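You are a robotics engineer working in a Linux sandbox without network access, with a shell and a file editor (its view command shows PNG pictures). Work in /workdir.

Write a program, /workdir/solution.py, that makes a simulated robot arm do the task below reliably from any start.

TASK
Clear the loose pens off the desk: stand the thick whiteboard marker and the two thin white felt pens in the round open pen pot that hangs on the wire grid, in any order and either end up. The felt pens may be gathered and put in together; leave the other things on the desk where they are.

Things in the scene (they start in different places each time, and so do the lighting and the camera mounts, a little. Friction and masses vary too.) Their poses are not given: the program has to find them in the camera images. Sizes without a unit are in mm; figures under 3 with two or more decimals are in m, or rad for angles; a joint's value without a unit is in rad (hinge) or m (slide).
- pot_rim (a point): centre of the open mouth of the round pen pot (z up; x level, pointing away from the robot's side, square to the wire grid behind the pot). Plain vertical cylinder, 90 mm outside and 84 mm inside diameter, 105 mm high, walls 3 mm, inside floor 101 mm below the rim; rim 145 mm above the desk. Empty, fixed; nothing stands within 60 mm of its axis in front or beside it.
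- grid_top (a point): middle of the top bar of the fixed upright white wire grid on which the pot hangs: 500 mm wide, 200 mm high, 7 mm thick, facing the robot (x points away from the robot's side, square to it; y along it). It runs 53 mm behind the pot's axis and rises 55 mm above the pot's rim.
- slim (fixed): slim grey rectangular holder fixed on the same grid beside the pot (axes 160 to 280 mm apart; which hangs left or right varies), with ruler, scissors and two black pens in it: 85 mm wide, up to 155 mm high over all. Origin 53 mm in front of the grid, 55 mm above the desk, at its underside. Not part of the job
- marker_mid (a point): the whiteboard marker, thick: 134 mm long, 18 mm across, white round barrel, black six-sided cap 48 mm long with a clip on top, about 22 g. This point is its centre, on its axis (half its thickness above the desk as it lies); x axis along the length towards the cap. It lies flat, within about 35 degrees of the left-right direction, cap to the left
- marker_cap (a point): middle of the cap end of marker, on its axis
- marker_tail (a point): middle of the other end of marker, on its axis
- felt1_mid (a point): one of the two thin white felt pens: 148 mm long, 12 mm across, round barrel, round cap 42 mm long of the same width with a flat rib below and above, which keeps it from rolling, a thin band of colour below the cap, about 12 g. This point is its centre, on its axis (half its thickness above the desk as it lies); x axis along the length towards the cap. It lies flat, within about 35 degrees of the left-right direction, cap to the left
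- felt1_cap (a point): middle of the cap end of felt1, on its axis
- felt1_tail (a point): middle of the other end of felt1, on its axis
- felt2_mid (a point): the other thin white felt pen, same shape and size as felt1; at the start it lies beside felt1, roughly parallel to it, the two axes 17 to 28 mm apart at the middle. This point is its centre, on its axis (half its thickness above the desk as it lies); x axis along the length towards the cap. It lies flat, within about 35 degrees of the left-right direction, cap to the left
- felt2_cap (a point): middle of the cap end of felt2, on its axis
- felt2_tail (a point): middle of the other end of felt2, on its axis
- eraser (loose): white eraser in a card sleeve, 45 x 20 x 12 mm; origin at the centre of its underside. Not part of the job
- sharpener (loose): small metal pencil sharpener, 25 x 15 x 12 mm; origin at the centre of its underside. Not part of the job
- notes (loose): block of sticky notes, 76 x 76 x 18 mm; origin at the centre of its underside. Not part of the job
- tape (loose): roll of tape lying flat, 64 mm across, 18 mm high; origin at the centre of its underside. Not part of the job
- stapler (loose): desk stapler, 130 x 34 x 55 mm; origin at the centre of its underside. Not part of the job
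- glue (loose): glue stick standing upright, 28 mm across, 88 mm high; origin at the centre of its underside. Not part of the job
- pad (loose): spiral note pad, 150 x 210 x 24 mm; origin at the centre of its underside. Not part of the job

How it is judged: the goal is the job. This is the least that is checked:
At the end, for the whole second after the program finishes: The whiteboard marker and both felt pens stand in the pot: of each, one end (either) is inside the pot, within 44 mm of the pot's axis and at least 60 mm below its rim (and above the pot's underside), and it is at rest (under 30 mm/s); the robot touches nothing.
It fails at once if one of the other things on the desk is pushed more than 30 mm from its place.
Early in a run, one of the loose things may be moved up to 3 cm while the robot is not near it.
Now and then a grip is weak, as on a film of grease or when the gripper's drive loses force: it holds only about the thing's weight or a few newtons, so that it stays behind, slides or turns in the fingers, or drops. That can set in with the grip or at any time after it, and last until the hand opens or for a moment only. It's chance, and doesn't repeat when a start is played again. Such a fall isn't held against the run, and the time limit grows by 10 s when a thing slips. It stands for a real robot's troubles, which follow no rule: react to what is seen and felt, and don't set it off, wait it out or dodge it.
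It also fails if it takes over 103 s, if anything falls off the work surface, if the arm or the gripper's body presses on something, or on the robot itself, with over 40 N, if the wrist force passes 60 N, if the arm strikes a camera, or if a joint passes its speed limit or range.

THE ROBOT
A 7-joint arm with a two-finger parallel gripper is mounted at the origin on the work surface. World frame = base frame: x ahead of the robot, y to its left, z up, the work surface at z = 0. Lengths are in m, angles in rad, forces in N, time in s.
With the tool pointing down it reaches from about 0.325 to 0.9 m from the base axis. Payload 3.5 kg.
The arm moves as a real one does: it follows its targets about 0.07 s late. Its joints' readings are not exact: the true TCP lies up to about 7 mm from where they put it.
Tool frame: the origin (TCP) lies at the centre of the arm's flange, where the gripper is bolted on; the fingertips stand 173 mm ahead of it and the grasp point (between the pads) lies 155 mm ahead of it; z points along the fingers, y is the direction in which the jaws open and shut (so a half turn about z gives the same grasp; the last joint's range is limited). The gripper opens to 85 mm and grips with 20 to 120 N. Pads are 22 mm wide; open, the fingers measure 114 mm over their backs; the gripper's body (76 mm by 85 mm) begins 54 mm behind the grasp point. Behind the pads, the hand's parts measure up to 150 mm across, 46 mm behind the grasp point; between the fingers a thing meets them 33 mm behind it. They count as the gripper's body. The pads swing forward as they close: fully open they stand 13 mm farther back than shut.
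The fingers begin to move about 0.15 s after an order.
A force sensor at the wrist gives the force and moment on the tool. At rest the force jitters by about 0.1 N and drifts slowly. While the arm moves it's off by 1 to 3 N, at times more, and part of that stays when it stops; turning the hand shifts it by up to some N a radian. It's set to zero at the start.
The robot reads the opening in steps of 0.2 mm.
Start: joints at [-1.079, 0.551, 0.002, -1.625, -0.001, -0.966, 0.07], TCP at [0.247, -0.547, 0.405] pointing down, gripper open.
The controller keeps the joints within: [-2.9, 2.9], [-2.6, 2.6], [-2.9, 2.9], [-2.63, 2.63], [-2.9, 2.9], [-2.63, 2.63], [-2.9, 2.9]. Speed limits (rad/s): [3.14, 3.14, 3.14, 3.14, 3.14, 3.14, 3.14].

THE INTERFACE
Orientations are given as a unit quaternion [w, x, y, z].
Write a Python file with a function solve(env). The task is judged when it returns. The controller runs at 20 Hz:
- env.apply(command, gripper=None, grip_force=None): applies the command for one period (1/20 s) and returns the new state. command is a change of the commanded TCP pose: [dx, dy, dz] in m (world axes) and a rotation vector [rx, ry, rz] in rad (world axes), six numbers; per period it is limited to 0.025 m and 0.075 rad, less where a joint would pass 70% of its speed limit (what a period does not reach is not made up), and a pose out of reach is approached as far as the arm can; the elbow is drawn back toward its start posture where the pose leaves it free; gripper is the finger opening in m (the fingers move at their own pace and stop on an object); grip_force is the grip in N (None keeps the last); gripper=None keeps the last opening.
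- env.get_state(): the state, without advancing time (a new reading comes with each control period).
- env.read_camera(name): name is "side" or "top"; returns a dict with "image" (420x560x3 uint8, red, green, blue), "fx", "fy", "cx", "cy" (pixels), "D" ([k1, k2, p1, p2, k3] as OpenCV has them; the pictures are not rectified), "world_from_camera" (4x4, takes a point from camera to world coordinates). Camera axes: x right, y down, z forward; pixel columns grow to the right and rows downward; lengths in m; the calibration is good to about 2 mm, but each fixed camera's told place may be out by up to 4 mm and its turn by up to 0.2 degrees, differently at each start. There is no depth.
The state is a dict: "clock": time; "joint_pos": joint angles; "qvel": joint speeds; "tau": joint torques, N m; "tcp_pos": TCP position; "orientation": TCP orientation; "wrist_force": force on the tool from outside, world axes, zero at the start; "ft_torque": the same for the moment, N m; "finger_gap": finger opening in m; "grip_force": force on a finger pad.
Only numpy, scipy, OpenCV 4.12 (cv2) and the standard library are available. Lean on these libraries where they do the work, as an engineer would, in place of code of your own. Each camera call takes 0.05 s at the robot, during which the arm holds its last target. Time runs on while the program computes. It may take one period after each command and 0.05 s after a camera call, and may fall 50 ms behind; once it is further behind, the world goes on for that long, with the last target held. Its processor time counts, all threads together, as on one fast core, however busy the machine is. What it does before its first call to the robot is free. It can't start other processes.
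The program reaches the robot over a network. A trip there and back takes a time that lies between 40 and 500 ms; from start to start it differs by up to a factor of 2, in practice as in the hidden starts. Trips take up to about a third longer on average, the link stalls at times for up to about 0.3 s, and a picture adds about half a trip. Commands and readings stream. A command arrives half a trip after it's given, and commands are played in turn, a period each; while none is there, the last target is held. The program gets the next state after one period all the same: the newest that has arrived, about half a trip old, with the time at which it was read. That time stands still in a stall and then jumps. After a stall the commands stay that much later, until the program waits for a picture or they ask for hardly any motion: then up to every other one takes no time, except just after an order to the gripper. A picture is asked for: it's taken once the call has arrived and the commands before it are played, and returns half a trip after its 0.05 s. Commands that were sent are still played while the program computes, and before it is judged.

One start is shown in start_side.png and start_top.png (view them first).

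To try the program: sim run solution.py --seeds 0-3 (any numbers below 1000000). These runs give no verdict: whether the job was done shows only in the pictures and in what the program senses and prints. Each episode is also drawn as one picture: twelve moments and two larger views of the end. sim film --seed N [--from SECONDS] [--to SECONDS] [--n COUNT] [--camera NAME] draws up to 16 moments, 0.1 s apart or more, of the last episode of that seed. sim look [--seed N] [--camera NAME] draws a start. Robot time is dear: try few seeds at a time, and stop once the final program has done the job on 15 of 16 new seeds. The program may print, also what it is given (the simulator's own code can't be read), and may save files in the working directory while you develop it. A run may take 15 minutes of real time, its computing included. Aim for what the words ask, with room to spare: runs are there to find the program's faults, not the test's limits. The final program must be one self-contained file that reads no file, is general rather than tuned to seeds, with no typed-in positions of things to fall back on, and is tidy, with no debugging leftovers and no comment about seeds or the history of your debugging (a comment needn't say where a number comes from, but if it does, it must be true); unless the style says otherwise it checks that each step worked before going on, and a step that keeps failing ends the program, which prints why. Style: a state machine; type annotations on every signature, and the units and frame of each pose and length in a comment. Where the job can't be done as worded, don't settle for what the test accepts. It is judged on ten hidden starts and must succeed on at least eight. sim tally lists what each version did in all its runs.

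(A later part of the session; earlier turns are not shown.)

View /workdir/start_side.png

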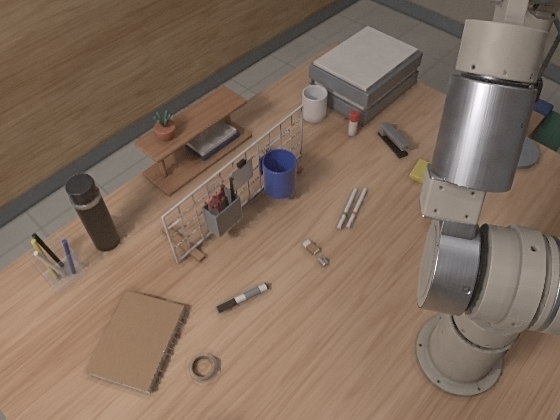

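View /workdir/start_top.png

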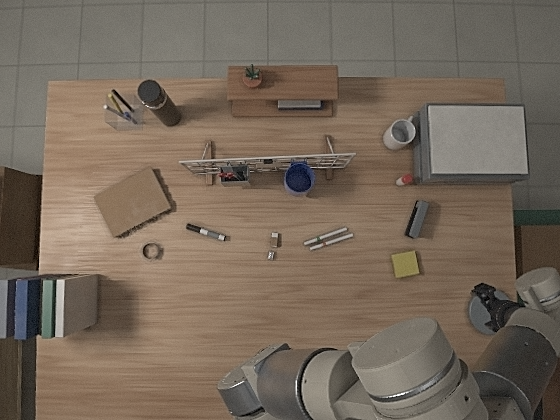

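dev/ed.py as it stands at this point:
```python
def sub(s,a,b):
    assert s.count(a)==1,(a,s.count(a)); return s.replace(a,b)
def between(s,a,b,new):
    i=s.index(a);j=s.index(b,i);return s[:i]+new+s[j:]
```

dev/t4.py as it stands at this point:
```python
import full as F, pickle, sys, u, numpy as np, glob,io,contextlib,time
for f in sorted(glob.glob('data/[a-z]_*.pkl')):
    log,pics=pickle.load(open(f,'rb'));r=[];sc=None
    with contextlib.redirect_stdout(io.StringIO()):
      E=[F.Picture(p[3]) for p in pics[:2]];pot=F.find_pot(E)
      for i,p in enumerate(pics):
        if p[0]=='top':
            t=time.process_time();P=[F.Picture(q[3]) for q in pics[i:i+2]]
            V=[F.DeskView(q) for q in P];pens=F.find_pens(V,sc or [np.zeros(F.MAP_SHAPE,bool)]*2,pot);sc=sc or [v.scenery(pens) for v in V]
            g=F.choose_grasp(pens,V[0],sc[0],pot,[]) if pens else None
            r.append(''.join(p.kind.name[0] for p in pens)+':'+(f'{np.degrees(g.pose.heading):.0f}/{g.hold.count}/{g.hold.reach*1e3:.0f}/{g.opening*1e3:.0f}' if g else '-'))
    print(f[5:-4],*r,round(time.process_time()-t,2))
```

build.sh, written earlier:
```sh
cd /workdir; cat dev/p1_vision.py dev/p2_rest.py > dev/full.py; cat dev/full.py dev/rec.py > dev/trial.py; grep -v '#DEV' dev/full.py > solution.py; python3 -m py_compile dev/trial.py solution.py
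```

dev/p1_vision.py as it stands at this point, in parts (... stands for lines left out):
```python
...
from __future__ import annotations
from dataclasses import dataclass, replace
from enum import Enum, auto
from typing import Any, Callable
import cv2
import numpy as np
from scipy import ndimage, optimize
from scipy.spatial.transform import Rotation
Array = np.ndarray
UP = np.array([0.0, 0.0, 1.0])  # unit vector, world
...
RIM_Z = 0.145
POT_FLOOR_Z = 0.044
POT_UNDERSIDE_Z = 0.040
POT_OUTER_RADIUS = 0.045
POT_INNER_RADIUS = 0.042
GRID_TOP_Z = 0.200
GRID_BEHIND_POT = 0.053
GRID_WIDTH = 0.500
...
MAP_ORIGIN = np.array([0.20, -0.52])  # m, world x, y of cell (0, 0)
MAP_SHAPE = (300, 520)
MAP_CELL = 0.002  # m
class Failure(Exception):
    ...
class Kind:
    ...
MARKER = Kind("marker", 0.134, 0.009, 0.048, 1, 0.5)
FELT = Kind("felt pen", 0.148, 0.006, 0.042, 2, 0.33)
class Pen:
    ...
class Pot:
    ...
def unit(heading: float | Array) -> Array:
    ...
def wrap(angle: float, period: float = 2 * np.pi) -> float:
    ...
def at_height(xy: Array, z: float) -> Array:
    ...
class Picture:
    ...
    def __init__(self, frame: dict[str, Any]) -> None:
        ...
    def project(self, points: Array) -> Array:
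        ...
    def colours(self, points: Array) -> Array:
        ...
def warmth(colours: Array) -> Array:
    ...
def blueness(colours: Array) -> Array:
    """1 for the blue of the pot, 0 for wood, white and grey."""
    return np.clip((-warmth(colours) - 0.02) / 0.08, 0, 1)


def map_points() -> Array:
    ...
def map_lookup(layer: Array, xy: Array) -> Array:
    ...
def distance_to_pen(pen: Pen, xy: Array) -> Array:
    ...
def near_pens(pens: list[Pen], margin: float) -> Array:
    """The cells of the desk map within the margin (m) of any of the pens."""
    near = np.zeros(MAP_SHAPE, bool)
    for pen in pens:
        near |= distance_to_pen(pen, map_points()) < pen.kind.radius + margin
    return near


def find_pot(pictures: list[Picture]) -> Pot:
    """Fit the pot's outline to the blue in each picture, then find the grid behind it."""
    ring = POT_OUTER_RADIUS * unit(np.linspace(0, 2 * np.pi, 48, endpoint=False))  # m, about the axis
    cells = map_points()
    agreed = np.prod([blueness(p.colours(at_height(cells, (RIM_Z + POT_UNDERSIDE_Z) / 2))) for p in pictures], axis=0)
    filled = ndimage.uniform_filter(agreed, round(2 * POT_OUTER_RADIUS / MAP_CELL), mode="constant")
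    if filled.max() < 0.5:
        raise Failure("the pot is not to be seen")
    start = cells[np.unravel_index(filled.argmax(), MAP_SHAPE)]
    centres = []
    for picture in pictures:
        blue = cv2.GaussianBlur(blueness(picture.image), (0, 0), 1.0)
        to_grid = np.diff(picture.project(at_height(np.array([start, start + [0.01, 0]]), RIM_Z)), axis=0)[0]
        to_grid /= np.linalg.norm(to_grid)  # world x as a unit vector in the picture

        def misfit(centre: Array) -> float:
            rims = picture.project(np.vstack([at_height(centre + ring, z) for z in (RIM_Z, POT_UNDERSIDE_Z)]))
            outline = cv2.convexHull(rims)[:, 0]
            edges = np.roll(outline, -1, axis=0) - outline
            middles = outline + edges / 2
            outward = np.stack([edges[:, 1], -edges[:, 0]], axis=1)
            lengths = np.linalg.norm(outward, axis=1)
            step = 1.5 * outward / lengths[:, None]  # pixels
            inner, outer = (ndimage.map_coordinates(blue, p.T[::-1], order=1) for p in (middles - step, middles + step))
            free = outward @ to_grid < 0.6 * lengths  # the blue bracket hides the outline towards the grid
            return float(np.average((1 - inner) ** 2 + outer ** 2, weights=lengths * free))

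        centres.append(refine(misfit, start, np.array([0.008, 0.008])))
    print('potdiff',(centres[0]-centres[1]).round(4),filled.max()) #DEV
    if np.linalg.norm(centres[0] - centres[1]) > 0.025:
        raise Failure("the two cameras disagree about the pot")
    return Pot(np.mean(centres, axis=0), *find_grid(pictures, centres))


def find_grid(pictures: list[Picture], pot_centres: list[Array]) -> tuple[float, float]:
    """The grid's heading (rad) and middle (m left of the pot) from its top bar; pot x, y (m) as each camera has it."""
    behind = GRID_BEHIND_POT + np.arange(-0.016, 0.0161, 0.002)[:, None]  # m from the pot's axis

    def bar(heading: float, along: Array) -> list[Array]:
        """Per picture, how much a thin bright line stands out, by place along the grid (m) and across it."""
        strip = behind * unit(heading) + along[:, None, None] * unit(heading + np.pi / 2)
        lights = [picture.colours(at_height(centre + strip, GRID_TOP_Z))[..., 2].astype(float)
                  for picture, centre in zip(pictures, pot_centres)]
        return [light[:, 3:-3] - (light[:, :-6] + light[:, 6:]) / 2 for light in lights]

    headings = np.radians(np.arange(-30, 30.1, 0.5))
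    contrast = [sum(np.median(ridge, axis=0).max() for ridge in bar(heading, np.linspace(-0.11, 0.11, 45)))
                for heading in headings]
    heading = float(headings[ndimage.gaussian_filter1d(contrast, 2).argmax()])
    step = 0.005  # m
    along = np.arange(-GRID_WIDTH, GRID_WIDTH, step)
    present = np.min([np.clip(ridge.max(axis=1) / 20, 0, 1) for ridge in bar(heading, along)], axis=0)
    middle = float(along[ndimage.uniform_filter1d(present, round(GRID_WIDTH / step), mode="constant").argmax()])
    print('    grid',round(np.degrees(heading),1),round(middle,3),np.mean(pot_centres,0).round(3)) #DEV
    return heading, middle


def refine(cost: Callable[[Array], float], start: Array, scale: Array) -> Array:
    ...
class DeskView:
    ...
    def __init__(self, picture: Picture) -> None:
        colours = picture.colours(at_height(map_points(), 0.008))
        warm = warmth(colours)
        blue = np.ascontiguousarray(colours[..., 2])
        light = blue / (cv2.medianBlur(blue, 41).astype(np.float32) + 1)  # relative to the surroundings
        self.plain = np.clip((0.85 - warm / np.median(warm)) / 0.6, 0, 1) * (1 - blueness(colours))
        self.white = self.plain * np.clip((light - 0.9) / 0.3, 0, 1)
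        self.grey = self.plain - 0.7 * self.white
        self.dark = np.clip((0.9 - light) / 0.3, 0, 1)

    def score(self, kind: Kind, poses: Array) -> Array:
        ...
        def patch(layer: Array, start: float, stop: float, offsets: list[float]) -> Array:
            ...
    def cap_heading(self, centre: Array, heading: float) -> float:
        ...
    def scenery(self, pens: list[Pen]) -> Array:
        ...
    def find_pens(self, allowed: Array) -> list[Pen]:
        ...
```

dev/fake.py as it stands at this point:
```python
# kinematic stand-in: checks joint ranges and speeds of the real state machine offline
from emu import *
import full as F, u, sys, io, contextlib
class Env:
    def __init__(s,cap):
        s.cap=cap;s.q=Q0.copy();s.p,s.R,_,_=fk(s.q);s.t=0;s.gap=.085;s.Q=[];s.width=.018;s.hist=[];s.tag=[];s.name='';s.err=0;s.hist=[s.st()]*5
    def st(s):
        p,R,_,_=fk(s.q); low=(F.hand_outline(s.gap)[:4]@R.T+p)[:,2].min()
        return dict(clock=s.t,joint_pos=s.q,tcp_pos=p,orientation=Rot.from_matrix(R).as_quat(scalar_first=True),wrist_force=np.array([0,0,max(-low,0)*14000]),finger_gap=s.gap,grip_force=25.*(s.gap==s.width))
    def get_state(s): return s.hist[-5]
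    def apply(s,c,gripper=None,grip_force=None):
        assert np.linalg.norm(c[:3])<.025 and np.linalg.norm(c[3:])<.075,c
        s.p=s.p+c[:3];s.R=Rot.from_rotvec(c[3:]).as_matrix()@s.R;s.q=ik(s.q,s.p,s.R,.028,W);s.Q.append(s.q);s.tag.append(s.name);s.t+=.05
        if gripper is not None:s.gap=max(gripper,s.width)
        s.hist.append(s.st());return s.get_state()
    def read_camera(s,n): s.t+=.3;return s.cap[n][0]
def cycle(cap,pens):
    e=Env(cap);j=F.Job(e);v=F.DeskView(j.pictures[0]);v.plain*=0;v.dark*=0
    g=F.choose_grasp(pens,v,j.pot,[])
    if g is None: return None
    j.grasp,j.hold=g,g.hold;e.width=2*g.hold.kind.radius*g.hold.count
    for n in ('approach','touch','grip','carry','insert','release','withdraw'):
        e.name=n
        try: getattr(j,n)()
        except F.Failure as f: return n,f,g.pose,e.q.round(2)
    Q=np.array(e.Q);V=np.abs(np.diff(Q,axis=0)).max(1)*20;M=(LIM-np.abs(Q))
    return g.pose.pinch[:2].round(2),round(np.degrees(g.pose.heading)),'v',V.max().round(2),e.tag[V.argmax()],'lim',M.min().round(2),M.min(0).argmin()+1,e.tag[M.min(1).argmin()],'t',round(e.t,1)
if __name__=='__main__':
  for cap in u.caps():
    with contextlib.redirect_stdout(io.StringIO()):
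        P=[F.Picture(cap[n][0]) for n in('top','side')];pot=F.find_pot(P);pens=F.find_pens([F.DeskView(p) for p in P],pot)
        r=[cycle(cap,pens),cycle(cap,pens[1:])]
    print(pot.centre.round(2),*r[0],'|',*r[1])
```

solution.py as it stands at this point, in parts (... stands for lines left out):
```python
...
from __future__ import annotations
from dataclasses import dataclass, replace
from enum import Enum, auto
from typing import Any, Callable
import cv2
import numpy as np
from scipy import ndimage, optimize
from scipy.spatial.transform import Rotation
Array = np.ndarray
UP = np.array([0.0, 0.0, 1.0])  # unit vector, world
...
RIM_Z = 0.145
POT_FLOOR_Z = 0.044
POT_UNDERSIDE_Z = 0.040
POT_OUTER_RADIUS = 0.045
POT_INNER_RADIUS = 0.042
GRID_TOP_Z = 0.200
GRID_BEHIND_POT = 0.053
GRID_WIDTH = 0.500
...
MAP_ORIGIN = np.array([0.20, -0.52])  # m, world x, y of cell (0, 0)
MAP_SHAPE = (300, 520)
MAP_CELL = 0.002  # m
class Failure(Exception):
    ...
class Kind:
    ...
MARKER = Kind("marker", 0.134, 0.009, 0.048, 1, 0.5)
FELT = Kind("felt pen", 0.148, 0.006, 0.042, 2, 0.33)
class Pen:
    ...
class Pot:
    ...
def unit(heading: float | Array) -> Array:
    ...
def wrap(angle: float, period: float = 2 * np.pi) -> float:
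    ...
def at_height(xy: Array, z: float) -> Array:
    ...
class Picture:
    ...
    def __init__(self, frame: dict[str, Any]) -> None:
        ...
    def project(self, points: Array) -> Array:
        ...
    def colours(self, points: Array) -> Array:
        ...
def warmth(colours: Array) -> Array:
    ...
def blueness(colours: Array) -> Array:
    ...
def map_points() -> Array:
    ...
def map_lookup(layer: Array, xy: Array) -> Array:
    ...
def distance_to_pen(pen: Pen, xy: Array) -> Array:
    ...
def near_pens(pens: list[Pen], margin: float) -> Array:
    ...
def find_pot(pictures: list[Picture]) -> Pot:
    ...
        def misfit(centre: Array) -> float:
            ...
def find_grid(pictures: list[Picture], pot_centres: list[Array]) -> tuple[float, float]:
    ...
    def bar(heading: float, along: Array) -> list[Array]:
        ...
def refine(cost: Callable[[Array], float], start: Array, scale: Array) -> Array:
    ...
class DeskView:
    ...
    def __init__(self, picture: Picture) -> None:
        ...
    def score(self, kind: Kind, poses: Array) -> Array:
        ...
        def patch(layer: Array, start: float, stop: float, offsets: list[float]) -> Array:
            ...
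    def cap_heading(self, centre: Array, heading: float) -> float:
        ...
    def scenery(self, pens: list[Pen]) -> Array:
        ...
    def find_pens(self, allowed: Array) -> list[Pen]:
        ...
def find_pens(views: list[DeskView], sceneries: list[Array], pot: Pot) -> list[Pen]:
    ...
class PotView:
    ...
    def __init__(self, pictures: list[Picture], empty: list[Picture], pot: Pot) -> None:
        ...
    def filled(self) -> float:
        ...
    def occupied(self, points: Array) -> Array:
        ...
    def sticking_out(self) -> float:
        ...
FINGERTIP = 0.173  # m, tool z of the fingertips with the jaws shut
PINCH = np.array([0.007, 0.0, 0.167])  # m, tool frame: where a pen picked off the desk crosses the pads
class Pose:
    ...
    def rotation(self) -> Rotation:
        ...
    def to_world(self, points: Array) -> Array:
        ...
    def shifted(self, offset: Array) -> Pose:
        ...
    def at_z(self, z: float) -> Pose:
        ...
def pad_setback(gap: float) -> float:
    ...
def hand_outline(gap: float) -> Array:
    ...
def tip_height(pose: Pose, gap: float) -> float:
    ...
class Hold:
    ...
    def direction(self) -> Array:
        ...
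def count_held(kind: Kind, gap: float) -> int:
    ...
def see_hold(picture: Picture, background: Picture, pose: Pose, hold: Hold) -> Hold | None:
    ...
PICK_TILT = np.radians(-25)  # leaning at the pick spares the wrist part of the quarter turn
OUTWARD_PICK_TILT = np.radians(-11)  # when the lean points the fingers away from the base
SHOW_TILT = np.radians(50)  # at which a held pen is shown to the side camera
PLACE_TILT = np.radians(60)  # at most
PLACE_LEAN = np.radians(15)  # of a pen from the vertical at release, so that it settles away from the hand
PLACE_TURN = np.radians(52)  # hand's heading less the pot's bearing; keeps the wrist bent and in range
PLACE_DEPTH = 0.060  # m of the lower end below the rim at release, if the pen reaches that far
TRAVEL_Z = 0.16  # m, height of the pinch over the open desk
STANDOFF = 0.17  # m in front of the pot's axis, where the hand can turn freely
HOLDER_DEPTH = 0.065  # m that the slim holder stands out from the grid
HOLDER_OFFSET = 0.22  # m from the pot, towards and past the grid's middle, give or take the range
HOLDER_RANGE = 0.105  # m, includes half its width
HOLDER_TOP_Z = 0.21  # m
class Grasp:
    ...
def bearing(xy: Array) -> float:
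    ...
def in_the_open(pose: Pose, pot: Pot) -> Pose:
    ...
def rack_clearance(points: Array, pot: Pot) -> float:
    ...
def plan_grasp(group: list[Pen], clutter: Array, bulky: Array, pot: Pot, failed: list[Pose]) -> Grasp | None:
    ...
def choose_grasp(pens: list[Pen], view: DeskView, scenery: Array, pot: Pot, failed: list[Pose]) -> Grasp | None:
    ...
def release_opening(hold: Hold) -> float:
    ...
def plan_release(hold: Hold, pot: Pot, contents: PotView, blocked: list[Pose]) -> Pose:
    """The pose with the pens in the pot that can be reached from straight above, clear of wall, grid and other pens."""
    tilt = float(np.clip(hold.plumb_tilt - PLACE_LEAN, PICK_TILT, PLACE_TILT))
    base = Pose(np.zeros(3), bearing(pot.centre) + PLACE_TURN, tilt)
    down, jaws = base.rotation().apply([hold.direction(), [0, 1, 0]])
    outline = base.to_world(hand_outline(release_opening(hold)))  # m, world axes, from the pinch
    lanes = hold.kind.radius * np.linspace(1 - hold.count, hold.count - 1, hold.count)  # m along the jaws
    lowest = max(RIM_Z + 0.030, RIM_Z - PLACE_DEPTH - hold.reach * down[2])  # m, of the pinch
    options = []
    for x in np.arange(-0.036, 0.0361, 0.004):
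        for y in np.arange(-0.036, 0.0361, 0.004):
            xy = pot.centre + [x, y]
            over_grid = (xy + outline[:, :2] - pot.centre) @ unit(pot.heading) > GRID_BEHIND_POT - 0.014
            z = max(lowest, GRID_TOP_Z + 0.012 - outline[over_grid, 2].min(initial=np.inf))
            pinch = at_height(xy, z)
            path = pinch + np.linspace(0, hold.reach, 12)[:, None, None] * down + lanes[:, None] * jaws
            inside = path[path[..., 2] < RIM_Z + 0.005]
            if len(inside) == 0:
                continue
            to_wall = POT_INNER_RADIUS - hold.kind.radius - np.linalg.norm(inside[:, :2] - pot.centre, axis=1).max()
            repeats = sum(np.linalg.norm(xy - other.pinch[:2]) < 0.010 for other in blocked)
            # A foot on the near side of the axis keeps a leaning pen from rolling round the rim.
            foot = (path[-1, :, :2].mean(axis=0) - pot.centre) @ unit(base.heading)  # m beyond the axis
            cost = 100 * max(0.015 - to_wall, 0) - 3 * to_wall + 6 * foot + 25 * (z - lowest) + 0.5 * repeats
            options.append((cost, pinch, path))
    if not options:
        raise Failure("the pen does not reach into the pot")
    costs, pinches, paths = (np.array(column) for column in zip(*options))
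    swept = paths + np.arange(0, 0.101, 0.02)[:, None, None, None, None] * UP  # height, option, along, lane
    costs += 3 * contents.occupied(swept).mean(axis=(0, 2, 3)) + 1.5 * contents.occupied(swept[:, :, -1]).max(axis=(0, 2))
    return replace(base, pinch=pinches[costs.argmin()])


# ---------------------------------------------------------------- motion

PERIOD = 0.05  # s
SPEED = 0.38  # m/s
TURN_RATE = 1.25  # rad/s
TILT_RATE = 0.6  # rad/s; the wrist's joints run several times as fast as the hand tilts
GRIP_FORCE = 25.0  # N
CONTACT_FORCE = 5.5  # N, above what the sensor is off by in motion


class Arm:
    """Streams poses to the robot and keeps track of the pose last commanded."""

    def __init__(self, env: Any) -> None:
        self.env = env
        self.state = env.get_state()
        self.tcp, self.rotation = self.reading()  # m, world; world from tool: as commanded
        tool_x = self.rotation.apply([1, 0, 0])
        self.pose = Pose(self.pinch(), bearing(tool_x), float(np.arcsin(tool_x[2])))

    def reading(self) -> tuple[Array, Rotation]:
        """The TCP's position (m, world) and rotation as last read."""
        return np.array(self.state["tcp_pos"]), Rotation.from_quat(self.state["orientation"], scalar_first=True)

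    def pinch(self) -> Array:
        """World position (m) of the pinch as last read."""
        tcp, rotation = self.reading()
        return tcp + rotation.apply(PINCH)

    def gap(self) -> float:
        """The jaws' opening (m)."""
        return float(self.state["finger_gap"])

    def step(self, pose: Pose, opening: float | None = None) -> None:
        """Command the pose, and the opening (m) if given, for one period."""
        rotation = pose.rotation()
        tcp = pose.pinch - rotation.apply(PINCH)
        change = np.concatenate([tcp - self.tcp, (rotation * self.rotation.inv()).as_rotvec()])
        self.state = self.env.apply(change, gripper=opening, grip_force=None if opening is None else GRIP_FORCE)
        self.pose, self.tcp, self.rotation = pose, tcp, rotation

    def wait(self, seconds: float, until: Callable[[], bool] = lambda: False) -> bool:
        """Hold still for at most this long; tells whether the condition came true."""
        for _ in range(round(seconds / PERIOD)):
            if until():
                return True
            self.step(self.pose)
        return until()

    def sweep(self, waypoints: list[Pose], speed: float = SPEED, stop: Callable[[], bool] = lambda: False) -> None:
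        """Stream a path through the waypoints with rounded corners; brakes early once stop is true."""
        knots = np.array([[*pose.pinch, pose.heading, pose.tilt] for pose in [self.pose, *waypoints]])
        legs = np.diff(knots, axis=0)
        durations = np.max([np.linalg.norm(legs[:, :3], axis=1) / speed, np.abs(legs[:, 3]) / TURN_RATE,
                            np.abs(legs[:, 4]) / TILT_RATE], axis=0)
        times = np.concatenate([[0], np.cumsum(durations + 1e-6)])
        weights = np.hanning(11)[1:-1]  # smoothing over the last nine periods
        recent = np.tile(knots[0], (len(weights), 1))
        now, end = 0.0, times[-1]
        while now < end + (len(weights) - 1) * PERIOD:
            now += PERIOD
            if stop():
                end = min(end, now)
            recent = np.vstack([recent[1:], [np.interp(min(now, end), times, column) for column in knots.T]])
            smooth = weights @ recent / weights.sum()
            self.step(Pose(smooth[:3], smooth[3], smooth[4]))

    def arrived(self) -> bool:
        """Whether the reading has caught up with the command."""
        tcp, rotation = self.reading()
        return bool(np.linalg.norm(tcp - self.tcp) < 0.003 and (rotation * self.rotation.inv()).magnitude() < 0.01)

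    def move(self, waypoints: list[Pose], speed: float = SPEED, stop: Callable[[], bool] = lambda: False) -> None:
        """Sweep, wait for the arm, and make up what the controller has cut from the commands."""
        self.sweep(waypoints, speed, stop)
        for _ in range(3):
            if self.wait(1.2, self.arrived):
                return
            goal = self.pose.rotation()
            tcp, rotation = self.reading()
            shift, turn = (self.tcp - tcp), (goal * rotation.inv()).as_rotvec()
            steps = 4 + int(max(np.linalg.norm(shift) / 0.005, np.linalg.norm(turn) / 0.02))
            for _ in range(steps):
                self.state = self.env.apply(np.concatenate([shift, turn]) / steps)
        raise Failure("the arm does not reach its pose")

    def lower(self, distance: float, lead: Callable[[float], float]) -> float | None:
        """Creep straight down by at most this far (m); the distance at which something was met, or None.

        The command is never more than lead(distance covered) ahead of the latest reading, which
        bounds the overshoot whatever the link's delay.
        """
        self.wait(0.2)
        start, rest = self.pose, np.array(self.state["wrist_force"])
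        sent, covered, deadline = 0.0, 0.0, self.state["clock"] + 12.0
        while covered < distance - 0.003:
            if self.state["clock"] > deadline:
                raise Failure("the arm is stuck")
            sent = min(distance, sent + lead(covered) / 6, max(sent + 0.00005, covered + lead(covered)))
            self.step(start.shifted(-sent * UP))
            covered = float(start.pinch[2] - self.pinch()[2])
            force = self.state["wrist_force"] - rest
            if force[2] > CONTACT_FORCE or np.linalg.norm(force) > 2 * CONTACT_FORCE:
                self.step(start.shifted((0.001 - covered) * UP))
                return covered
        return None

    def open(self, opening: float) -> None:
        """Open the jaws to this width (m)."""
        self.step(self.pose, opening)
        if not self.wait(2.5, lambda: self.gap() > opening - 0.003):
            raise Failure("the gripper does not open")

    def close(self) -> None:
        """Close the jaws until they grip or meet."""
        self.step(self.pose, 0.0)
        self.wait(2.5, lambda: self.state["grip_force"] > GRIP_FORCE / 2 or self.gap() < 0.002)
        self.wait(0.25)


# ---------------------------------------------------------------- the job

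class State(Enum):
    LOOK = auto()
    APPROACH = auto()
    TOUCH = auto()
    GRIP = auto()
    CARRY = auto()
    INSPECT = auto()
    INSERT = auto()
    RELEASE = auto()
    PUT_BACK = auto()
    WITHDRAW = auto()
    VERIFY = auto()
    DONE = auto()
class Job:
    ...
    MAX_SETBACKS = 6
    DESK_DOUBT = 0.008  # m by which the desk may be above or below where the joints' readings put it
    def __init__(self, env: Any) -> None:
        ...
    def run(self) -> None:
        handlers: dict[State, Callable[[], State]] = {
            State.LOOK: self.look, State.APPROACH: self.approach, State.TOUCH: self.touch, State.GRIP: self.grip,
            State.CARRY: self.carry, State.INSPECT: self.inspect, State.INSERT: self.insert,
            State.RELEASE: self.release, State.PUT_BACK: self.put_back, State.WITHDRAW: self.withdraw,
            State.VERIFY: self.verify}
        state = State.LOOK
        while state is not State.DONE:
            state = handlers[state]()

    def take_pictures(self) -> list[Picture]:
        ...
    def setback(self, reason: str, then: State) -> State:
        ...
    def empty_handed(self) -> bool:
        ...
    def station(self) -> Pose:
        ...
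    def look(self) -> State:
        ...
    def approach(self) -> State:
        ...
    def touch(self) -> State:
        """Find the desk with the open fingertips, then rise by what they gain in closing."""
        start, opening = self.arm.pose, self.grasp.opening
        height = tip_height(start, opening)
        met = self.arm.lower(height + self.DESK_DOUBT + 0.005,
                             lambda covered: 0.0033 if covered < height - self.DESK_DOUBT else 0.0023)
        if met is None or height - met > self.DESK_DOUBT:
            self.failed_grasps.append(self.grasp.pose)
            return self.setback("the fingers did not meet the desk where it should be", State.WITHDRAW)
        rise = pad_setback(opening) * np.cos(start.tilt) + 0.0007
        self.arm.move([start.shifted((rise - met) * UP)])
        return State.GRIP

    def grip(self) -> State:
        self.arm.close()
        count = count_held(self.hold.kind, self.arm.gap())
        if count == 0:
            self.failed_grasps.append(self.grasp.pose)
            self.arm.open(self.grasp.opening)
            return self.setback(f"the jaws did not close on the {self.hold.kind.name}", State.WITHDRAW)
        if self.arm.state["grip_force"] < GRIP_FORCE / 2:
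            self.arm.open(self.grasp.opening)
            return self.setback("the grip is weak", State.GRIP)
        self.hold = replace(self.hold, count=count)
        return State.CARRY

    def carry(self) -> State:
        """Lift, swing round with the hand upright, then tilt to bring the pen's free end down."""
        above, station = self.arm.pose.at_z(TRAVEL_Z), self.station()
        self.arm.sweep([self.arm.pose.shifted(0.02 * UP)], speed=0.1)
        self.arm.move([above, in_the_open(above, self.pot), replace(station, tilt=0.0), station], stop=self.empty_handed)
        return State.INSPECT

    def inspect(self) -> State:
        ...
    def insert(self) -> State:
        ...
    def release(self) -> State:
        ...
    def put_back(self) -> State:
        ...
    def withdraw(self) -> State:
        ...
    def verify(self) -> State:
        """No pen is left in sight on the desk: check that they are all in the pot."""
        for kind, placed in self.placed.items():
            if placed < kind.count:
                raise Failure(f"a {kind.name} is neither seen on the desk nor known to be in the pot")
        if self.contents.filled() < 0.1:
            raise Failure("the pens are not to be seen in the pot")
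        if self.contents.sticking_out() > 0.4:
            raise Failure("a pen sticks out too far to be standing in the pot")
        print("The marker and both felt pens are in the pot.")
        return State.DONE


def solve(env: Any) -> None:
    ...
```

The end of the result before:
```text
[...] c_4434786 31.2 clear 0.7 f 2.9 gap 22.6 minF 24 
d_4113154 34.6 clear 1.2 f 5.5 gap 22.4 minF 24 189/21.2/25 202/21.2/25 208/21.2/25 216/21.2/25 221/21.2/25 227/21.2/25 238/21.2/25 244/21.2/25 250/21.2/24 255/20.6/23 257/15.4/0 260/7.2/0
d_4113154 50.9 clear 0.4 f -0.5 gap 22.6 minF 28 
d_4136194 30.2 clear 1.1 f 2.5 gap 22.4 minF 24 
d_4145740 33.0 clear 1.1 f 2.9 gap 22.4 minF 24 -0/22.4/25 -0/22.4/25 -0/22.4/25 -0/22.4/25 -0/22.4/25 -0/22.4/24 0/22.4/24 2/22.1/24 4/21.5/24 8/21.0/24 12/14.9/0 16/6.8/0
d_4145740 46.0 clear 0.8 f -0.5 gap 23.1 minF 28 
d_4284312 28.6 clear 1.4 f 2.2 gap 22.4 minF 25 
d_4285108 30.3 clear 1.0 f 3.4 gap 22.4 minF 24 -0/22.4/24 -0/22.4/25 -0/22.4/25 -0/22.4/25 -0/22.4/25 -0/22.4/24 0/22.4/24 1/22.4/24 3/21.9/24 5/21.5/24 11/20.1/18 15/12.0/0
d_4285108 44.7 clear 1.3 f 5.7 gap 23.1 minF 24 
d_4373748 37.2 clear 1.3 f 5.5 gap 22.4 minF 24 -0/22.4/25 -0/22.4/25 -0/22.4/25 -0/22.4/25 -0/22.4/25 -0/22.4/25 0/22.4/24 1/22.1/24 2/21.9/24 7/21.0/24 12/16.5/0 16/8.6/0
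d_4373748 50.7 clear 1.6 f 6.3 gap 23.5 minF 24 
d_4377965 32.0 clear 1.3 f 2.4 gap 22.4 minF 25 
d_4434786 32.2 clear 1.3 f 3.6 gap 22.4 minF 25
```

```bash
cd /workdir; cat > dev/t6.py <<'E'
import full as F, pickle, u, numpy as np, glob,io,contextlib,cv2,re
D={}
for c in u.caps(): D[int(abs(c['top'][0]['world_from_camera'][0,3])*1e7)]=[c['top'][0],c['side'][0]]
for f in glob.glob('data/run_*.pkl'): D[int(f[9:-4])]=[p[3] for p in pickle.load(open(f,'rb'))[1][:2]]
E=[];ims=[]
for t,fr in sorted(D.items()):
    P=[F.Picture(x) for x in fr];o=io.StringIO()
    with contextlib.redirect_stdout(o):
        pot=F.find_pot(P);pe=[F.DeskView(p).find_pens(F.map_points()[...,0]<.56) for p in P]
    l=o.getvalue().split('\n')[0];v=np.array([float(x) for x in re.findall(r'-?\d+\.\d*',l)])
    d=np.mean([p.centre for p in pe[0]],0)-np.mean([p.centre for p in pe[1]],0);E.append(v[:2]-d)
    print(t,(v[:2]*1e3).round(1),(d*1e3).round(1),v[2].round(2),o.getvalue().split('\n')[1],[[round(p.score,2) for p in q] for q in pe])
    if t in (4373748,4136194,4145740,4065128):
      for p in P:
        uv=p.project(np.r_[pot.centre,.1]).astype(int);c=p.image[uv[1]-40:uv[1]+40,uv[0]-40:uv[0]+40]
        ims.append(np.vstack([cv2.resize(x,(240,240)) for x in (c,np.dstack([np.clip((.22-F.warmth(c))*600,0,255).astype(np.uint8)]*3),np.dstack([(F.blueness(c)*255).astype(np.uint8)]*3))]))
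print(np.mean(E,0)*1e3,np.std(E,0)*1e3);cv2.imwrite('pics/b.png',np.hstack(ims)[...,::-1])
E
python3 dev/t6.py
```

View /workdir/pics/b.png

```text
4038119 [ 0.4 -6.5] [-3.5 -3.3] 0.85     grid -3.5 0.11 [ 0.633 -0.061] [[0.83, 0.83, 0.73], [0.81, 0.76, 0.66]]
4065128 [6.6 1.3] [-2.   9.9] 0.81     grid 6.5 0.145 [ 0.65  -0.088] [[0.84, 0.79, 0.72], [0.79, 0.73, 0.7]]
4071587 [ 3.3 -9.9] [-1.8 -2.4] 0.84     grid -5.5 0.11 [ 0.642 -0.099] [[0.76, 0.65, 0.73], [0.77, 0.58, 0.49]]
4113154 [7.7 0.9] [1.6 0.8] 0.81     grid 1.5 -0.14 [0.623 0.102] [[0.76, 0.72, 0.68], [0.73, 0.74, 0.69]]
4135266 [-4.7  3. ] [-7.7  0.7] 0.75     grid -6.5 -0.14 [0.638 0.142] [[0.84, 0.69, 0.65], [0.77, 0.45, 0.48]]
4136194 [  2.1 -12.8] [-3.9  0.8] 0.74     grid -1.5 0.14 [ 0.621 -0.19 ] [[0.77, 0.66, 0.53], [0.79, 0.47, 0.43]]
4145740 [13.8 -3.5] [ 6.2 -6. ] 0.77     grid 3.5 -0.175 [0.646 0.113] [[0.78, 0.7, 0.62], [0.8, 0.55, 0.54]]
4154276 [5.8 3.4] [-1.2  1.2] 0.79     grid -3.0 -0.105 [0.654 0.145] [[0.82, 0.74, 0.69], [0.83, 0.71, 0.66]]
4161889 [ 2.4 -9.6] [-2.5 -2.8] 0.86     grid -5.5 0.1 [ 0.622 -0.118] [[0.78, 0.77, 0.67], [0.75, 0.69, 0.6]]
4215452 [12.6 -5.5] [5.8 0.3] 0.85     grid -6.5 0.085 [ 0.63  -0.104] [[0.7, 0.82, 0.72], [0.79, 0.76, 0.67]]
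4284312 [-2.5  5.2] [-4.7 11.1] 0.83     grid 0.0 0.095 [ 0.628 -0.103] [[0.8, 0.67, 0.63], [0.82, 0.57, 0.57]]
4285108 [ 6.6 -7.9] [ 1.9 -1. ] 0.88     grid -5.5 0.115 [ 0.629 -0.092] [[0.81, 0.76, 0.66], [0.86, 0.74, 0.65]]
4294513 [ 2.5 -6.8] [-1.1  1.1] 0.85     grid 1.0 0.14 [ 0.623 -0.17 ] [[0.77, 0.68, 0.59], [0.82, 0.71, 0.75]]
4373748 [21.2 10. ] [9.  6.2] 0.58     grid -6.0 -0.21 [0.665 0.165] [[0.78, 0.56, 0.59], [0.75, 0.71, 0.7]]
4374714 [5.9 7.3] [1.4 4.6] 0.73     grid 4.0 -0.095 [0.624 0.159] [[0.73, 0.55, 0.62], [0.78, 0.43, 0.36]]
4377965 [-0.6 -0.8] [-4.2 -0.4] 0.82     grid 0.5 -0.075 [0.628 0.077] [[0.79, 0.7, 0.63], [0.79, 0.69, 0.59]]
4421294 [  4. -12.] [ 2.1 -5.1] 0.85     grid -4.5 0.085 [ 0.647 -0.111] [[0.75, 0.68, 0.69], [0.66, 0.67, 0.61]]
4434786 [6.2 5.2] [-3.6 -1.8] 0.75     grid -1.5 -0.11 [0.643 0.104] [[0.72, 0.65, 0.6], [0.71, 0.6, 0.51]]
[ 5.6219118  -2.93422721] [2.62139785 5.4225442 ]
```

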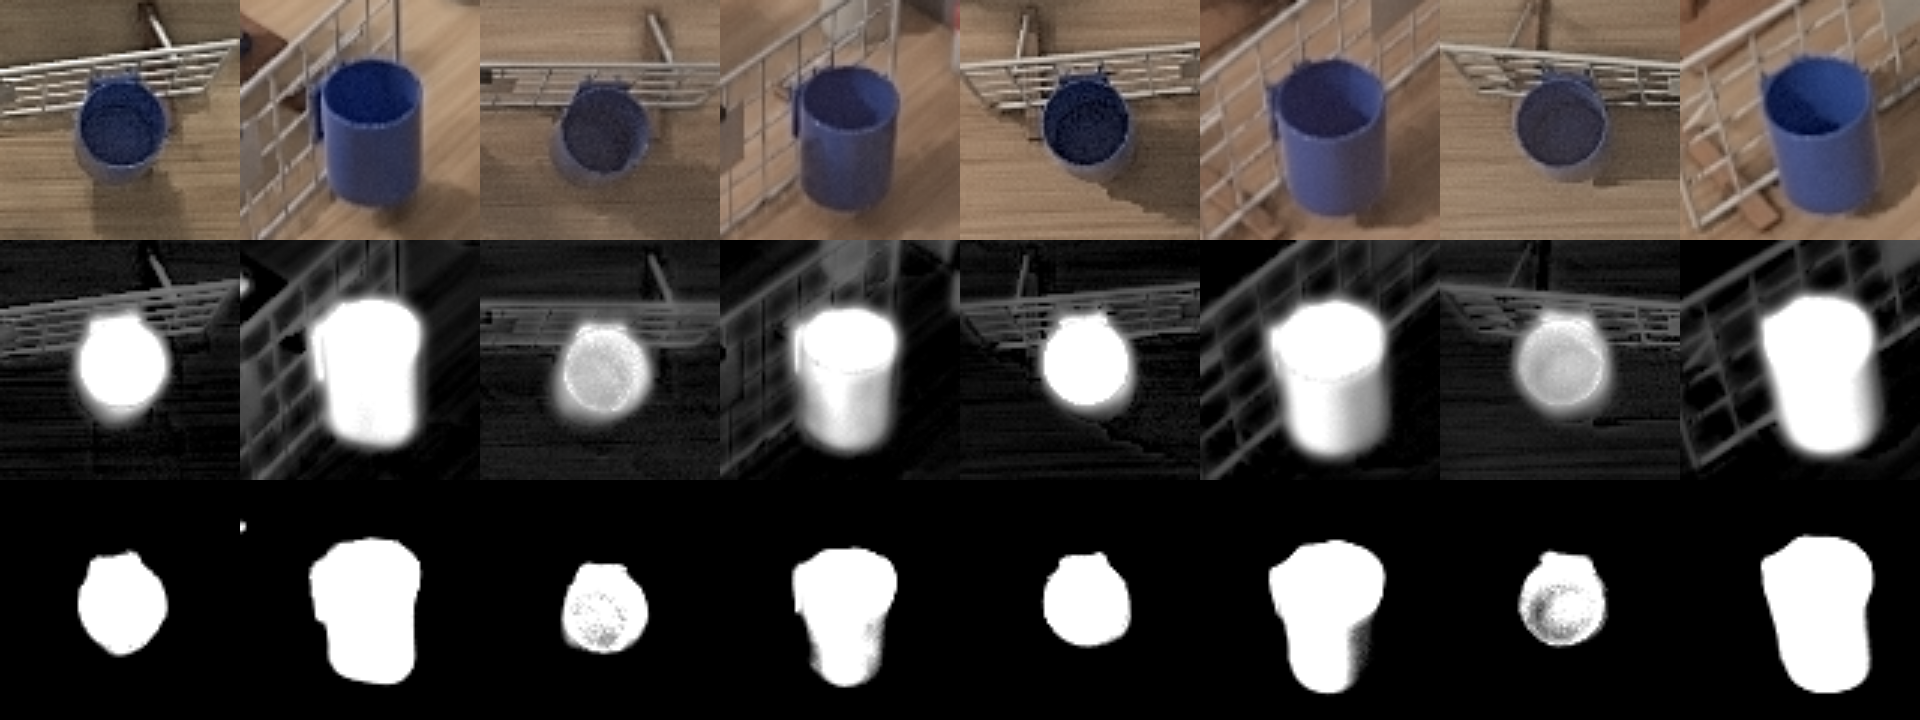

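```bash
cd /workdir; python3 - <<'E'
import sys; sys.path.insert(0,'dev')
from ed import *
s=open('dev/p1_vision.py').read()
s=between(s,"def find_pot(","def find_grid",'''def find_pot(pictures: list[Picture]) -> Pot:
    """Find the blue that both cameras see in one place, fit the pot's outline to it, then find the grid."""
    cells = map_points()
    halfway = at_height(cells, (RIM_Z + POT_UNDERSIDE_Z) / 2)
    agreed = np.prod([blueness(picture.colours(halfway)) for picture in pictures], axis=0)
    filled = ndimage.uniform_filter(agreed, round(2 * POT_OUTER_RADIUS / MAP_CELL), mode="constant")
    if filled.max() < 0.25:
        raise Failure("the pot is not to be seen")
    guess = cells[np.unravel_index(filled.argmax(), MAP_SHAPE)]
    centres = [fit_pot(picture, guess) for picture in pictures]
    print('potdiff',(centres[0]-centres[1]).round(4),filled.max()) #DEV
    if np.linalg.norm(centres[0] - centres[1]) > 0.03:
        raise Failure("the two cameras disagree about the pot")
    return Pot(np.mean(centres, axis=0), *find_grid(pictures, centres))


def fit_pot(picture: Picture, guess: Array) -> Array:
    """World x, y (m) of the pot's axis at which its outline best parts it from the wood in this picture."""
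    ring = POT_OUTER_RADIUS * unit(np.linspace(0, 2 * np.pi, 48, endpoint=False))  # m, about the axis
    wood = cv2.GaussianBlur(np.clip(warmth(picture.image) / 0.16, 0, 1), (0, 0), 1.0)
    red = cv2.GaussianBlur(np.log(picture.image[..., 0] + np.float32(10)), (0, 0), 0.7)
    to_grid = np.diff(picture.project(at_height(np.array([guess, guess + [0.01, 0]]), RIM_Z)), axis=0)[0]
    to_grid /= np.linalg.norm(to_grid)  # world x as a unit vector in the picture

    def misfit(centre: Array) -> float:
        rims = picture.project(np.vstack([at_height(centre + ring, z) for z in (RIM_Z, POT_UNDERSIDE_Z)]))
        outline = cv2.convexHull(rims)[:, 0]
        edges = np.roll(outline, -1, axis=0) - outline
        lengths = np.linalg.norm(edges, axis=1)
        outward = np.stack([edges[:, 1], -edges[:, 0]], axis=1) / lengths[:, None]

        def rise(layer: Array, pixels: float) -> Array:
            """How much the layer rises from this many pixels inside each edge to as many outside."""
            inner, outer = (ndimage.map_coordinates(layer, (outline + edges / 2 + shift * outward).T[::-1], order=1)
                            for shift in (-pixels, pixels))
            return outer - inner

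        free = outward @ to_grid < 0.6  # the bracket hides the outline towards the grid
        return -float(np.average(rise(wood, 2.5) + np.clip(rise(red, 1.0) / 0.5, -0.3, 1), weights=lengths * free))

    starts = guess + 0.005 * (np.indices((7, 7)).reshape(2, -1).T - 3)
    return refine(misfit, min(starts, key=misfit), np.array([0.003, 0.003]))


''')
s=sub(s,"np.clip((-warmth(colours) - 0.02) / 0.08, 0, 1)","np.clip(-warmth(colours) / 0.07, 0, 1)")
open('dev/p1_vision.py','w').write(s)
E
sh dev/build.sh; python3 dev/t6.py
```

```text
4038119 [-2.9 -9.6] [-3.5 -3.3] 0.87     grid -3.5 0.115 [ 0.628 -0.061] [[0.83, 0.83, 0.73], [0.81, 0.76, 0.66]]
4065128 [-0.6  6.5] [-2.   9.9] 0.84     grid 6.0 0.135 [ 0.641 -0.086] [[0.84, 0.79, 0.72], [0.79, 0.73, 0.7]]
4071587 [ 12.2 -13.4] [-1.8 -2.4] 0.86     grid -5.5 0.115 [ 0.641 -0.099] [[0.76, 0.65, 0.73], [0.77, 0.58, 0.49]]
4113154 [ 1.4 -1.8] [1.4 0.7] 0.83     grid 2.0 -0.14 [0.615 0.101] [[0.76, 0.72, 0.68], [0.73, 0.74, 0.69]]
4135266 [-5.   1.5] [-7.7  0.7] 0.78     grid -6.5 -0.14 [0.631 0.143] [[0.84, 0.69, 0.65], [0.77, 0.45, 0.48]]
4136194 [-6.3 -1.2] [-3.9  0.8] 0.81     grid -1.5 0.13 [ 0.608 -0.185] [[0.77, 0.66, 0.53], [0.79, 0.47, 0.43]]
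4145740 [21.2  0.2] [ 6.2 -6. ] 0.8     grid 3.5 -0.18 [0.643 0.115] [[0.78, 0.7, 0.62], [0.8, 0.55, 0.54]]
4154276 [-1.7 -0.4] [-1.2  1.2] 0.81     grid -3.0 -0.105 [0.646 0.143] [[0.82, 0.74, 0.69], [0.83, 0.71, 0.66]]
4161889 [  8.5 -15.5] [-2.5 -2.8] 0.88     grid -5.5 0.11 [ 0.623 -0.121] [[0.78, 0.77, 0.67], [0.75, 0.69, 0.6]]
4215452 [ 18.8 -10.9] [5.8 0.3] 0.87     grid -7.0 0.085 [ 0.631 -0.105] [[0.7, 0.82, 0.72], [0.79, 0.76, 0.67]]
4284312 [ 2.9 -1.5] [-4.7 11.1] 0.85     grid 0.5 0.1 [ 0.627 -0.105] [[0.8, 0.67, 0.63], [0.82, 0.57, 0.57]]
4285108 [ 13.2 -13.1] [ 1.9 -1. ] 0.89     grid -5.0 0.115 [ 0.63  -0.093] [[0.81, 0.76, 0.66], [0.86, 0.74, 0.65]]
4294513 [ 10.  -13.9] [-1.1  1.1] 0.88     grid 1.5 0.145 [ 0.622 -0.174] [[0.77, 0.68, 0.59], [0.82, 0.71, 0.75]]
4373748 [10.   0.7] [9.  6.2] 0.68     grid -6.0 -0.14 [0.655 0.159] [[0.78, 0.56, 0.59], [0.75, 0.71, 0.7]]
4374714 [1.9 1.9] [1.4 4.6] 0.76     grid 4.0 -0.105 [0.615 0.157] [[0.73, 0.55, 0.62], [0.78, 0.43, 0.36]]
4377965 [6.  1.2] [-4.2 -0.4] 0.84     grid 0.5 -0.08 [0.626 0.079] [[0.79, 0.7, 0.63], [0.79, 0.69, 0.59]]
4421294 [ 13.6 -17.3] [ 2.1 -5.1] 0.87     grid -5.0 0.085 [ 0.646 -0.113] [[0.75, 0.68, 0.69], [0.66, 0.67, 0.61]]
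4434786 [6.9 6.7] [-3.7 -2.1] 0.78     grid -1.0 -0.115 [0.64  0.105] [[0.72, 0.65, 0.6], [0.71, 0.6, 0.51]]
[ 6.56513826 -5.18287659] [5.79879391 6.75944671]
```

```bash
cd /workdir; cat > dev/t7.py <<'E'
import pickle, u, numpy as np, glob,io,contextlib,cv2,re,types,sys
src=open('dev/full.py').read()
D={}
for c in u.caps(): D[int(abs(c['top'][0]['world_from_camera'][0,3])*1e7)]=[c['top'][0],c['side'][0]]
for f in glob.glob('data/run_*.pkl'): D[int(f[9:-4])]=[p[3] for p in pickle.load(open(f,'rb'))[1][:2]]
PD={}
for name,rep in {'wood only':[("+ np.clip(rise(red","+ 0*np.clip(rise(red")],
 'wood .2':[("+ np.clip(rise(red","+ 0*np.clip(rise(red"),("np.clip(warmth(picture.image) / 0.16, 0, 1)","np.clip((warmth(picture.image)-.02) / 0.18, 0, 1)")],
 'wood wide':[("+ np.clip(rise(red","+ 0*np.clip(rise(red"),("np.clip(warmth(picture.image) / 0.16, 0, 1)","np.clip((warmth(picture.image)+.1) / 0.3, 0, 1)")],
 'sq':[("-float(np.average(rise(wood, 2.5) + np.clip(rise(red, 1.0) / 0.5, -0.3, 1)","float(np.average((1-rise(wood, 2.5))**2")],
 'prod':[("rise(wood, 2.5) + np.clip(rise(red, 1.0) / 0.5, -0.3, 1)","rise(wood, 2.5)*(1+ .5*np.clip(rise(red, 1.0) / 0.3, 0, 1))")]}.items():
    s=src
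    for a,b in rep: assert a in s; s=s.replace(a,b)
    F=types.ModuleType('m');sys.modules['m']=F;exec(s,F.__dict__);E=[];G=[]
    for t,fr in sorted(D.items()):
        P=[F.Picture(x) for x in fr]
        with contextlib.redirect_stdout(io.StringIO()):
            pot=F.find_pot(P);cs=[F.fit_pot(p,pot.centre) for p in P]
            if t not in PD:
                pe=[F.DeskView(p).find_pens(F.map_points()[...,0]<.56) for p in P];PD[t]=np.mean([p.centre for p in pe[0]],0)-np.mean([p.centre for p in pe[1]],0)
        E.append(cs[0]-cs[1]-PD[t]);g=[]
        b=np.arange(.041,.068,.0005)
        for p,c in zip(P,cs):
            st=c+b[:,None]*F.unit(pot.heading)+np.linspace(-.08,.08,40)[:,None,None]*F.unit(pot.heading+np.pi/2)
            pr=p.colours(F.at_height(st,.1965))[...,2].astype(float).mean(0);g.append(b[F.ndimage.gaussian_filter1d(pr,4).argmax()]-.053)
        G.append(g)
    print(name,(np.mean(E,0)*1e3).round(1),(np.std(E,0)*1e3).round(1),'bar offset top,side',(np.median(G,0)*1e3).round(1),(np.std(G,0)*1e3).round(1))
E
python3 dev/t7.py
```

```text
wood only [ 2.9 -1.5] [1.4 2.3] bar offset top,side [-1.5  3.3] [1.7 1.4]
wood .2 [ 2.9 -1.8] [1.5 2.2] bar offset top,side [1.  5.3] [1.7 1.4]
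wood wide [ 3.9 -2.3] [1.7 2.9] bar offset top,side [-3.7  2. ] [1.6 1.5]
sq [ 3.2 -0.5] [1.5 2.1] bar offset top,side [-2.5  2.8] [1.4 1.3]
prod [ 1.2 -2. ] [2.  2.4] bar offset top,side [-1.  2.] [1.8 1.7]
```

```bash
cd /workdir; python3 - <<'E'
import sys; sys.path.insert(0,'dev')
from ed import *
s=open('dev/p1_vision.py').read()
s=between(s,"    red = cv2.Gauss","    to_grid = np.diff","")
s=between(s,"\n        def rise(","\n    starts = guess",'''        inner, outer = (ndimage.map_coordinates(wood, (outline + edges / 2 + pixels * outward).T[::-1], order=1)
                        for pixels in (-2.5, 2.5))
        free = outward @ to_grid < 0.6  # the bracket hides the outline towards the grid
        return float(np.average(inner - outer, weights=lengths * free))
''')
s=sub(s,"* (1 - blueness(colours))","* np.clip((warm + 0.11) / 0.07, 0, 1)")
open('dev/p1_vision.py','w').write(s)
s=open('dev/p2_rest.py').read()
s=sub(s,"""        rise = pad_setback(opening) * np.cos(start.tilt) + 0.0007
""","""        # The shut pads just brush the desk: a pair of pens held any higher tends to stay behind.
        rise = pad_setback(opening) * np.cos(start.tilt) - 0.0004
""")
s=sub(s,"    CARRY = auto()","    LIFT = auto()\n    CARRY = auto()")
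s=sub(s,"            State.CARRY: self.carry, State.INSPECT: self.inspect, State.INSERT: self.insert,","            State.LIFT: self.lift, State.CARRY: self.carry, State.INSPECT: self.inspect, State.INSERT: self.insert,")
s=between(s,"        return State.CARRY\n","        self.arm.move([above, in_the_open(above, self.pot), replace(station",'''        return State.LIFT

    def lift(self) -> State:
        """Raise the pens a little, and see by the opening whether they come along."""
        gap, low = self.arm.gap(), self.arm.pose
        self.arm.move([low.shifted(0.02 * UP)], speed=0.1)
        print('    lift',round(gap,4),round(self.arm.gap(),4)) #DEV
        if self.empty_handed():
            return self.setback(f"the {self.hold.kind.name} stayed behind", State.WITHDRAW)
        if count_held(self.hold.kind, self.arm.gap()) == 2 and self.arm.gap() < gap - 0.001:
            self.arm.move([low.shifted(0.006 * UP)], speed=0.05)
            self.arm.open(self.grasp.opening)
            return self.setback("one felt pen is riding up on the other", State.WITHDRAW)
        return State.CARRY

    def carry(self) -> State:
        """Swing round with the hand upright, then tilt it to bring the pens' free end down."""
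        above, station = self.arm.pose.at_z(TRAVEL_Z), self.station()
''')
s=sub(s,"filled() < 0.1:","filled() < 0.07:")
open('dev/p2_rest.py','w').write(s)
E
sh dev/build.sh; python3 dev/t4.py | cut -c1-90; python3 - <<'E'
import sys; sys.path.insert(0,'dev')
from ed import *
s=open('dev/fake.py').read()
s=sub(s,"g=F.choose_grasp(pens,v,j.pot,[])","g=F.choose_grasp(pens,v,j.sc,j.pot,[])")
s=sub(s,"v.plain*=0;","j.sc=v.scenery(v.find_pens(F.map_points()[...,0]<.56));v.plain*=j.sc;")
s=sub(s,"'grip','carry'","'grip','lift','carry'")
s=s[:s.index("if __name__")]+'''
def one(k):
    rng=np.random.default_rng(k);cap=C[k%12]
    pen=F.Pen([F.MARKER,F.FELT][k%2],np.array([rng.uniform(.3,.6),rng.uniform(-.3,.33)]),rng.uniform(-3.14,3.14),1)
    with contextlib.redirect_stdout(io.StringIO()) as o: r=cycle(cap,[pen])
    return pen.centre.round(2),round(np.degrees(pen.heading)),r,'resync' in o.getvalue()
C=u.caps()
if __name__=='__main__':
    from multiprocessing import Pool
    R=Pool(4).map(one,range(160))
    for c,h,r,rs in R:
        if r is None or len(r)<6 or r[3]>2.1 or r[6]<.08 or rs: print(c,h,r and ' '.join(map(str,r)),rs)
'''
open('dev/fake.py','w').write(s)
E
OMP_NUM_THREADS=1 python3 dev/fake.py | sort
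```

```text
a_4065128 mff:69/1/76/48 mff:69/1/76/48 ff:103/2/124/69 ff:103/2/100/55 ff:109/2/124/55 ff
a_4161889 mff:116/1/76/48 ff:81/2/124/66 ff:85/2/124/62 :- 0.15
a_4294513 mff:79/1/76/48 ff:69/2/123/65 ff:65/2/124/73 ff:68/2/124/80 ff:70/2/123/80 ff:65
b_4038119 mff:120/1/76/48 ff:74/2/124/61 :- 0.15
b_4065128 mff:69/1/76/48 mff:69/1/76/48 ff:103/2/124/69 :- 0.12
b_4071587 mff:115/1/76/48 ff:98/2/123/65 :- 0.16
b_4154276 mff:-97/1/84/48 ff:93/2/124/69 ff:58/1/74/30 0.24
b_4434786 mff:65/1/76/48 ff:97/2/124/63 :- 0.14
c_4071587 mff:115/1/76/48 ff:98/2/123/65 :- 0.15
c_4145740 mff:78/1/76/48 ff:81/2/124/71 0.2
c_4154276 mff:-97/1/84/48 ff:93/2/124/68 :- 0.17
c_4374714 mff:77/1/76/48 ff:107/2/124/59 :- 0.14
c_4421294 mff:70/1/76/48 ff:77/2/124/63 :- 0.13
c_4434786 mff:65/1/76/48 ff:97/2/124/63 :- 0.17
d_4113154 mff:-96/1/84/48 ff:86/2/124/61 ff:45/2/116/80 :- 0.17
d_4136194 mff:96/1/76/48 ff:84/2/124/65 :- 0.16
d_4145740 mff:78/1/76/48 ff:81/2/124/71 ff:80/2/124/59 :- 0.13
d_4284312 mff:67/1/76/48 ff:94/2/124/62 :- 0.12
d_4285108 mff:93/1/76/48 ff:69/2/124/67 ff:69/2/124/66 :- 0.14
d_4373748 mff:73/1/76/48 mff:73/1/76/48 ff:86/2/124/62 ff:86/2/124/59 :- 0.17
d_4377965 mff:108/1/76/48 ff:89/2/124/65 :- 0.14
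d_4434786 mff:65/1/76/48 ff:97/2/124/63 :- 0.15
[ 0.45 -0.15] -156 None False
[ 0.49 -0.13] -165 None False
[ 0.5  -0.03] 7 None False
[ 0.5  -0.27] -173 None False
[ 0.55 -0.07] 73 None False
[ 0.55 -0.19] -44 None False
[ 0.55 -0.2 ] 21 None False
[ 0.56 -0.12] 37 None False
[ 0.56 -0.13] -26 None False
[ 0.57 -0.25] -82 None False
[ 0.58 -0.07] 102 None False
[ 0.58 -0.11] -88 None False
[ 0.58 -0.25] 152 None False
[ 0.59 -0.17] 118 None False
[0.3  0.15] -61 [0.29 0.17] 119 v 2.14 carry lim 0.05 4 lift t 21.2 False
[0.49 0.08] 12 None False
[0.51 0.08] 16 None False
[0.51 0.12] -155 None False
[0.52 0.16] 17 None False
[0.54 0.21] 6 None False
[0.54 0.23] 17 None False
[0.55 0.08] -76 None False
[0.55 0.14] -102 None False
[0.56 0.1 ] -137 None False
[0.57 0.03] 63 None False
[0.58 0.02] 171 None False
[0.58 0.02] 76 None False
[0.58 0.03] -156 None False
[0.58 0.04] -140 None False
[0.58 0.14] -154 None False
[0.58 0.24] -154 None False
[0.59 0.02] 16 None False
[0.59 0.18] -135 None False
[0.59 0.19] 34 None False
[0.6  0.04] -15 None False
[0.6  0.19] 48 None False
```

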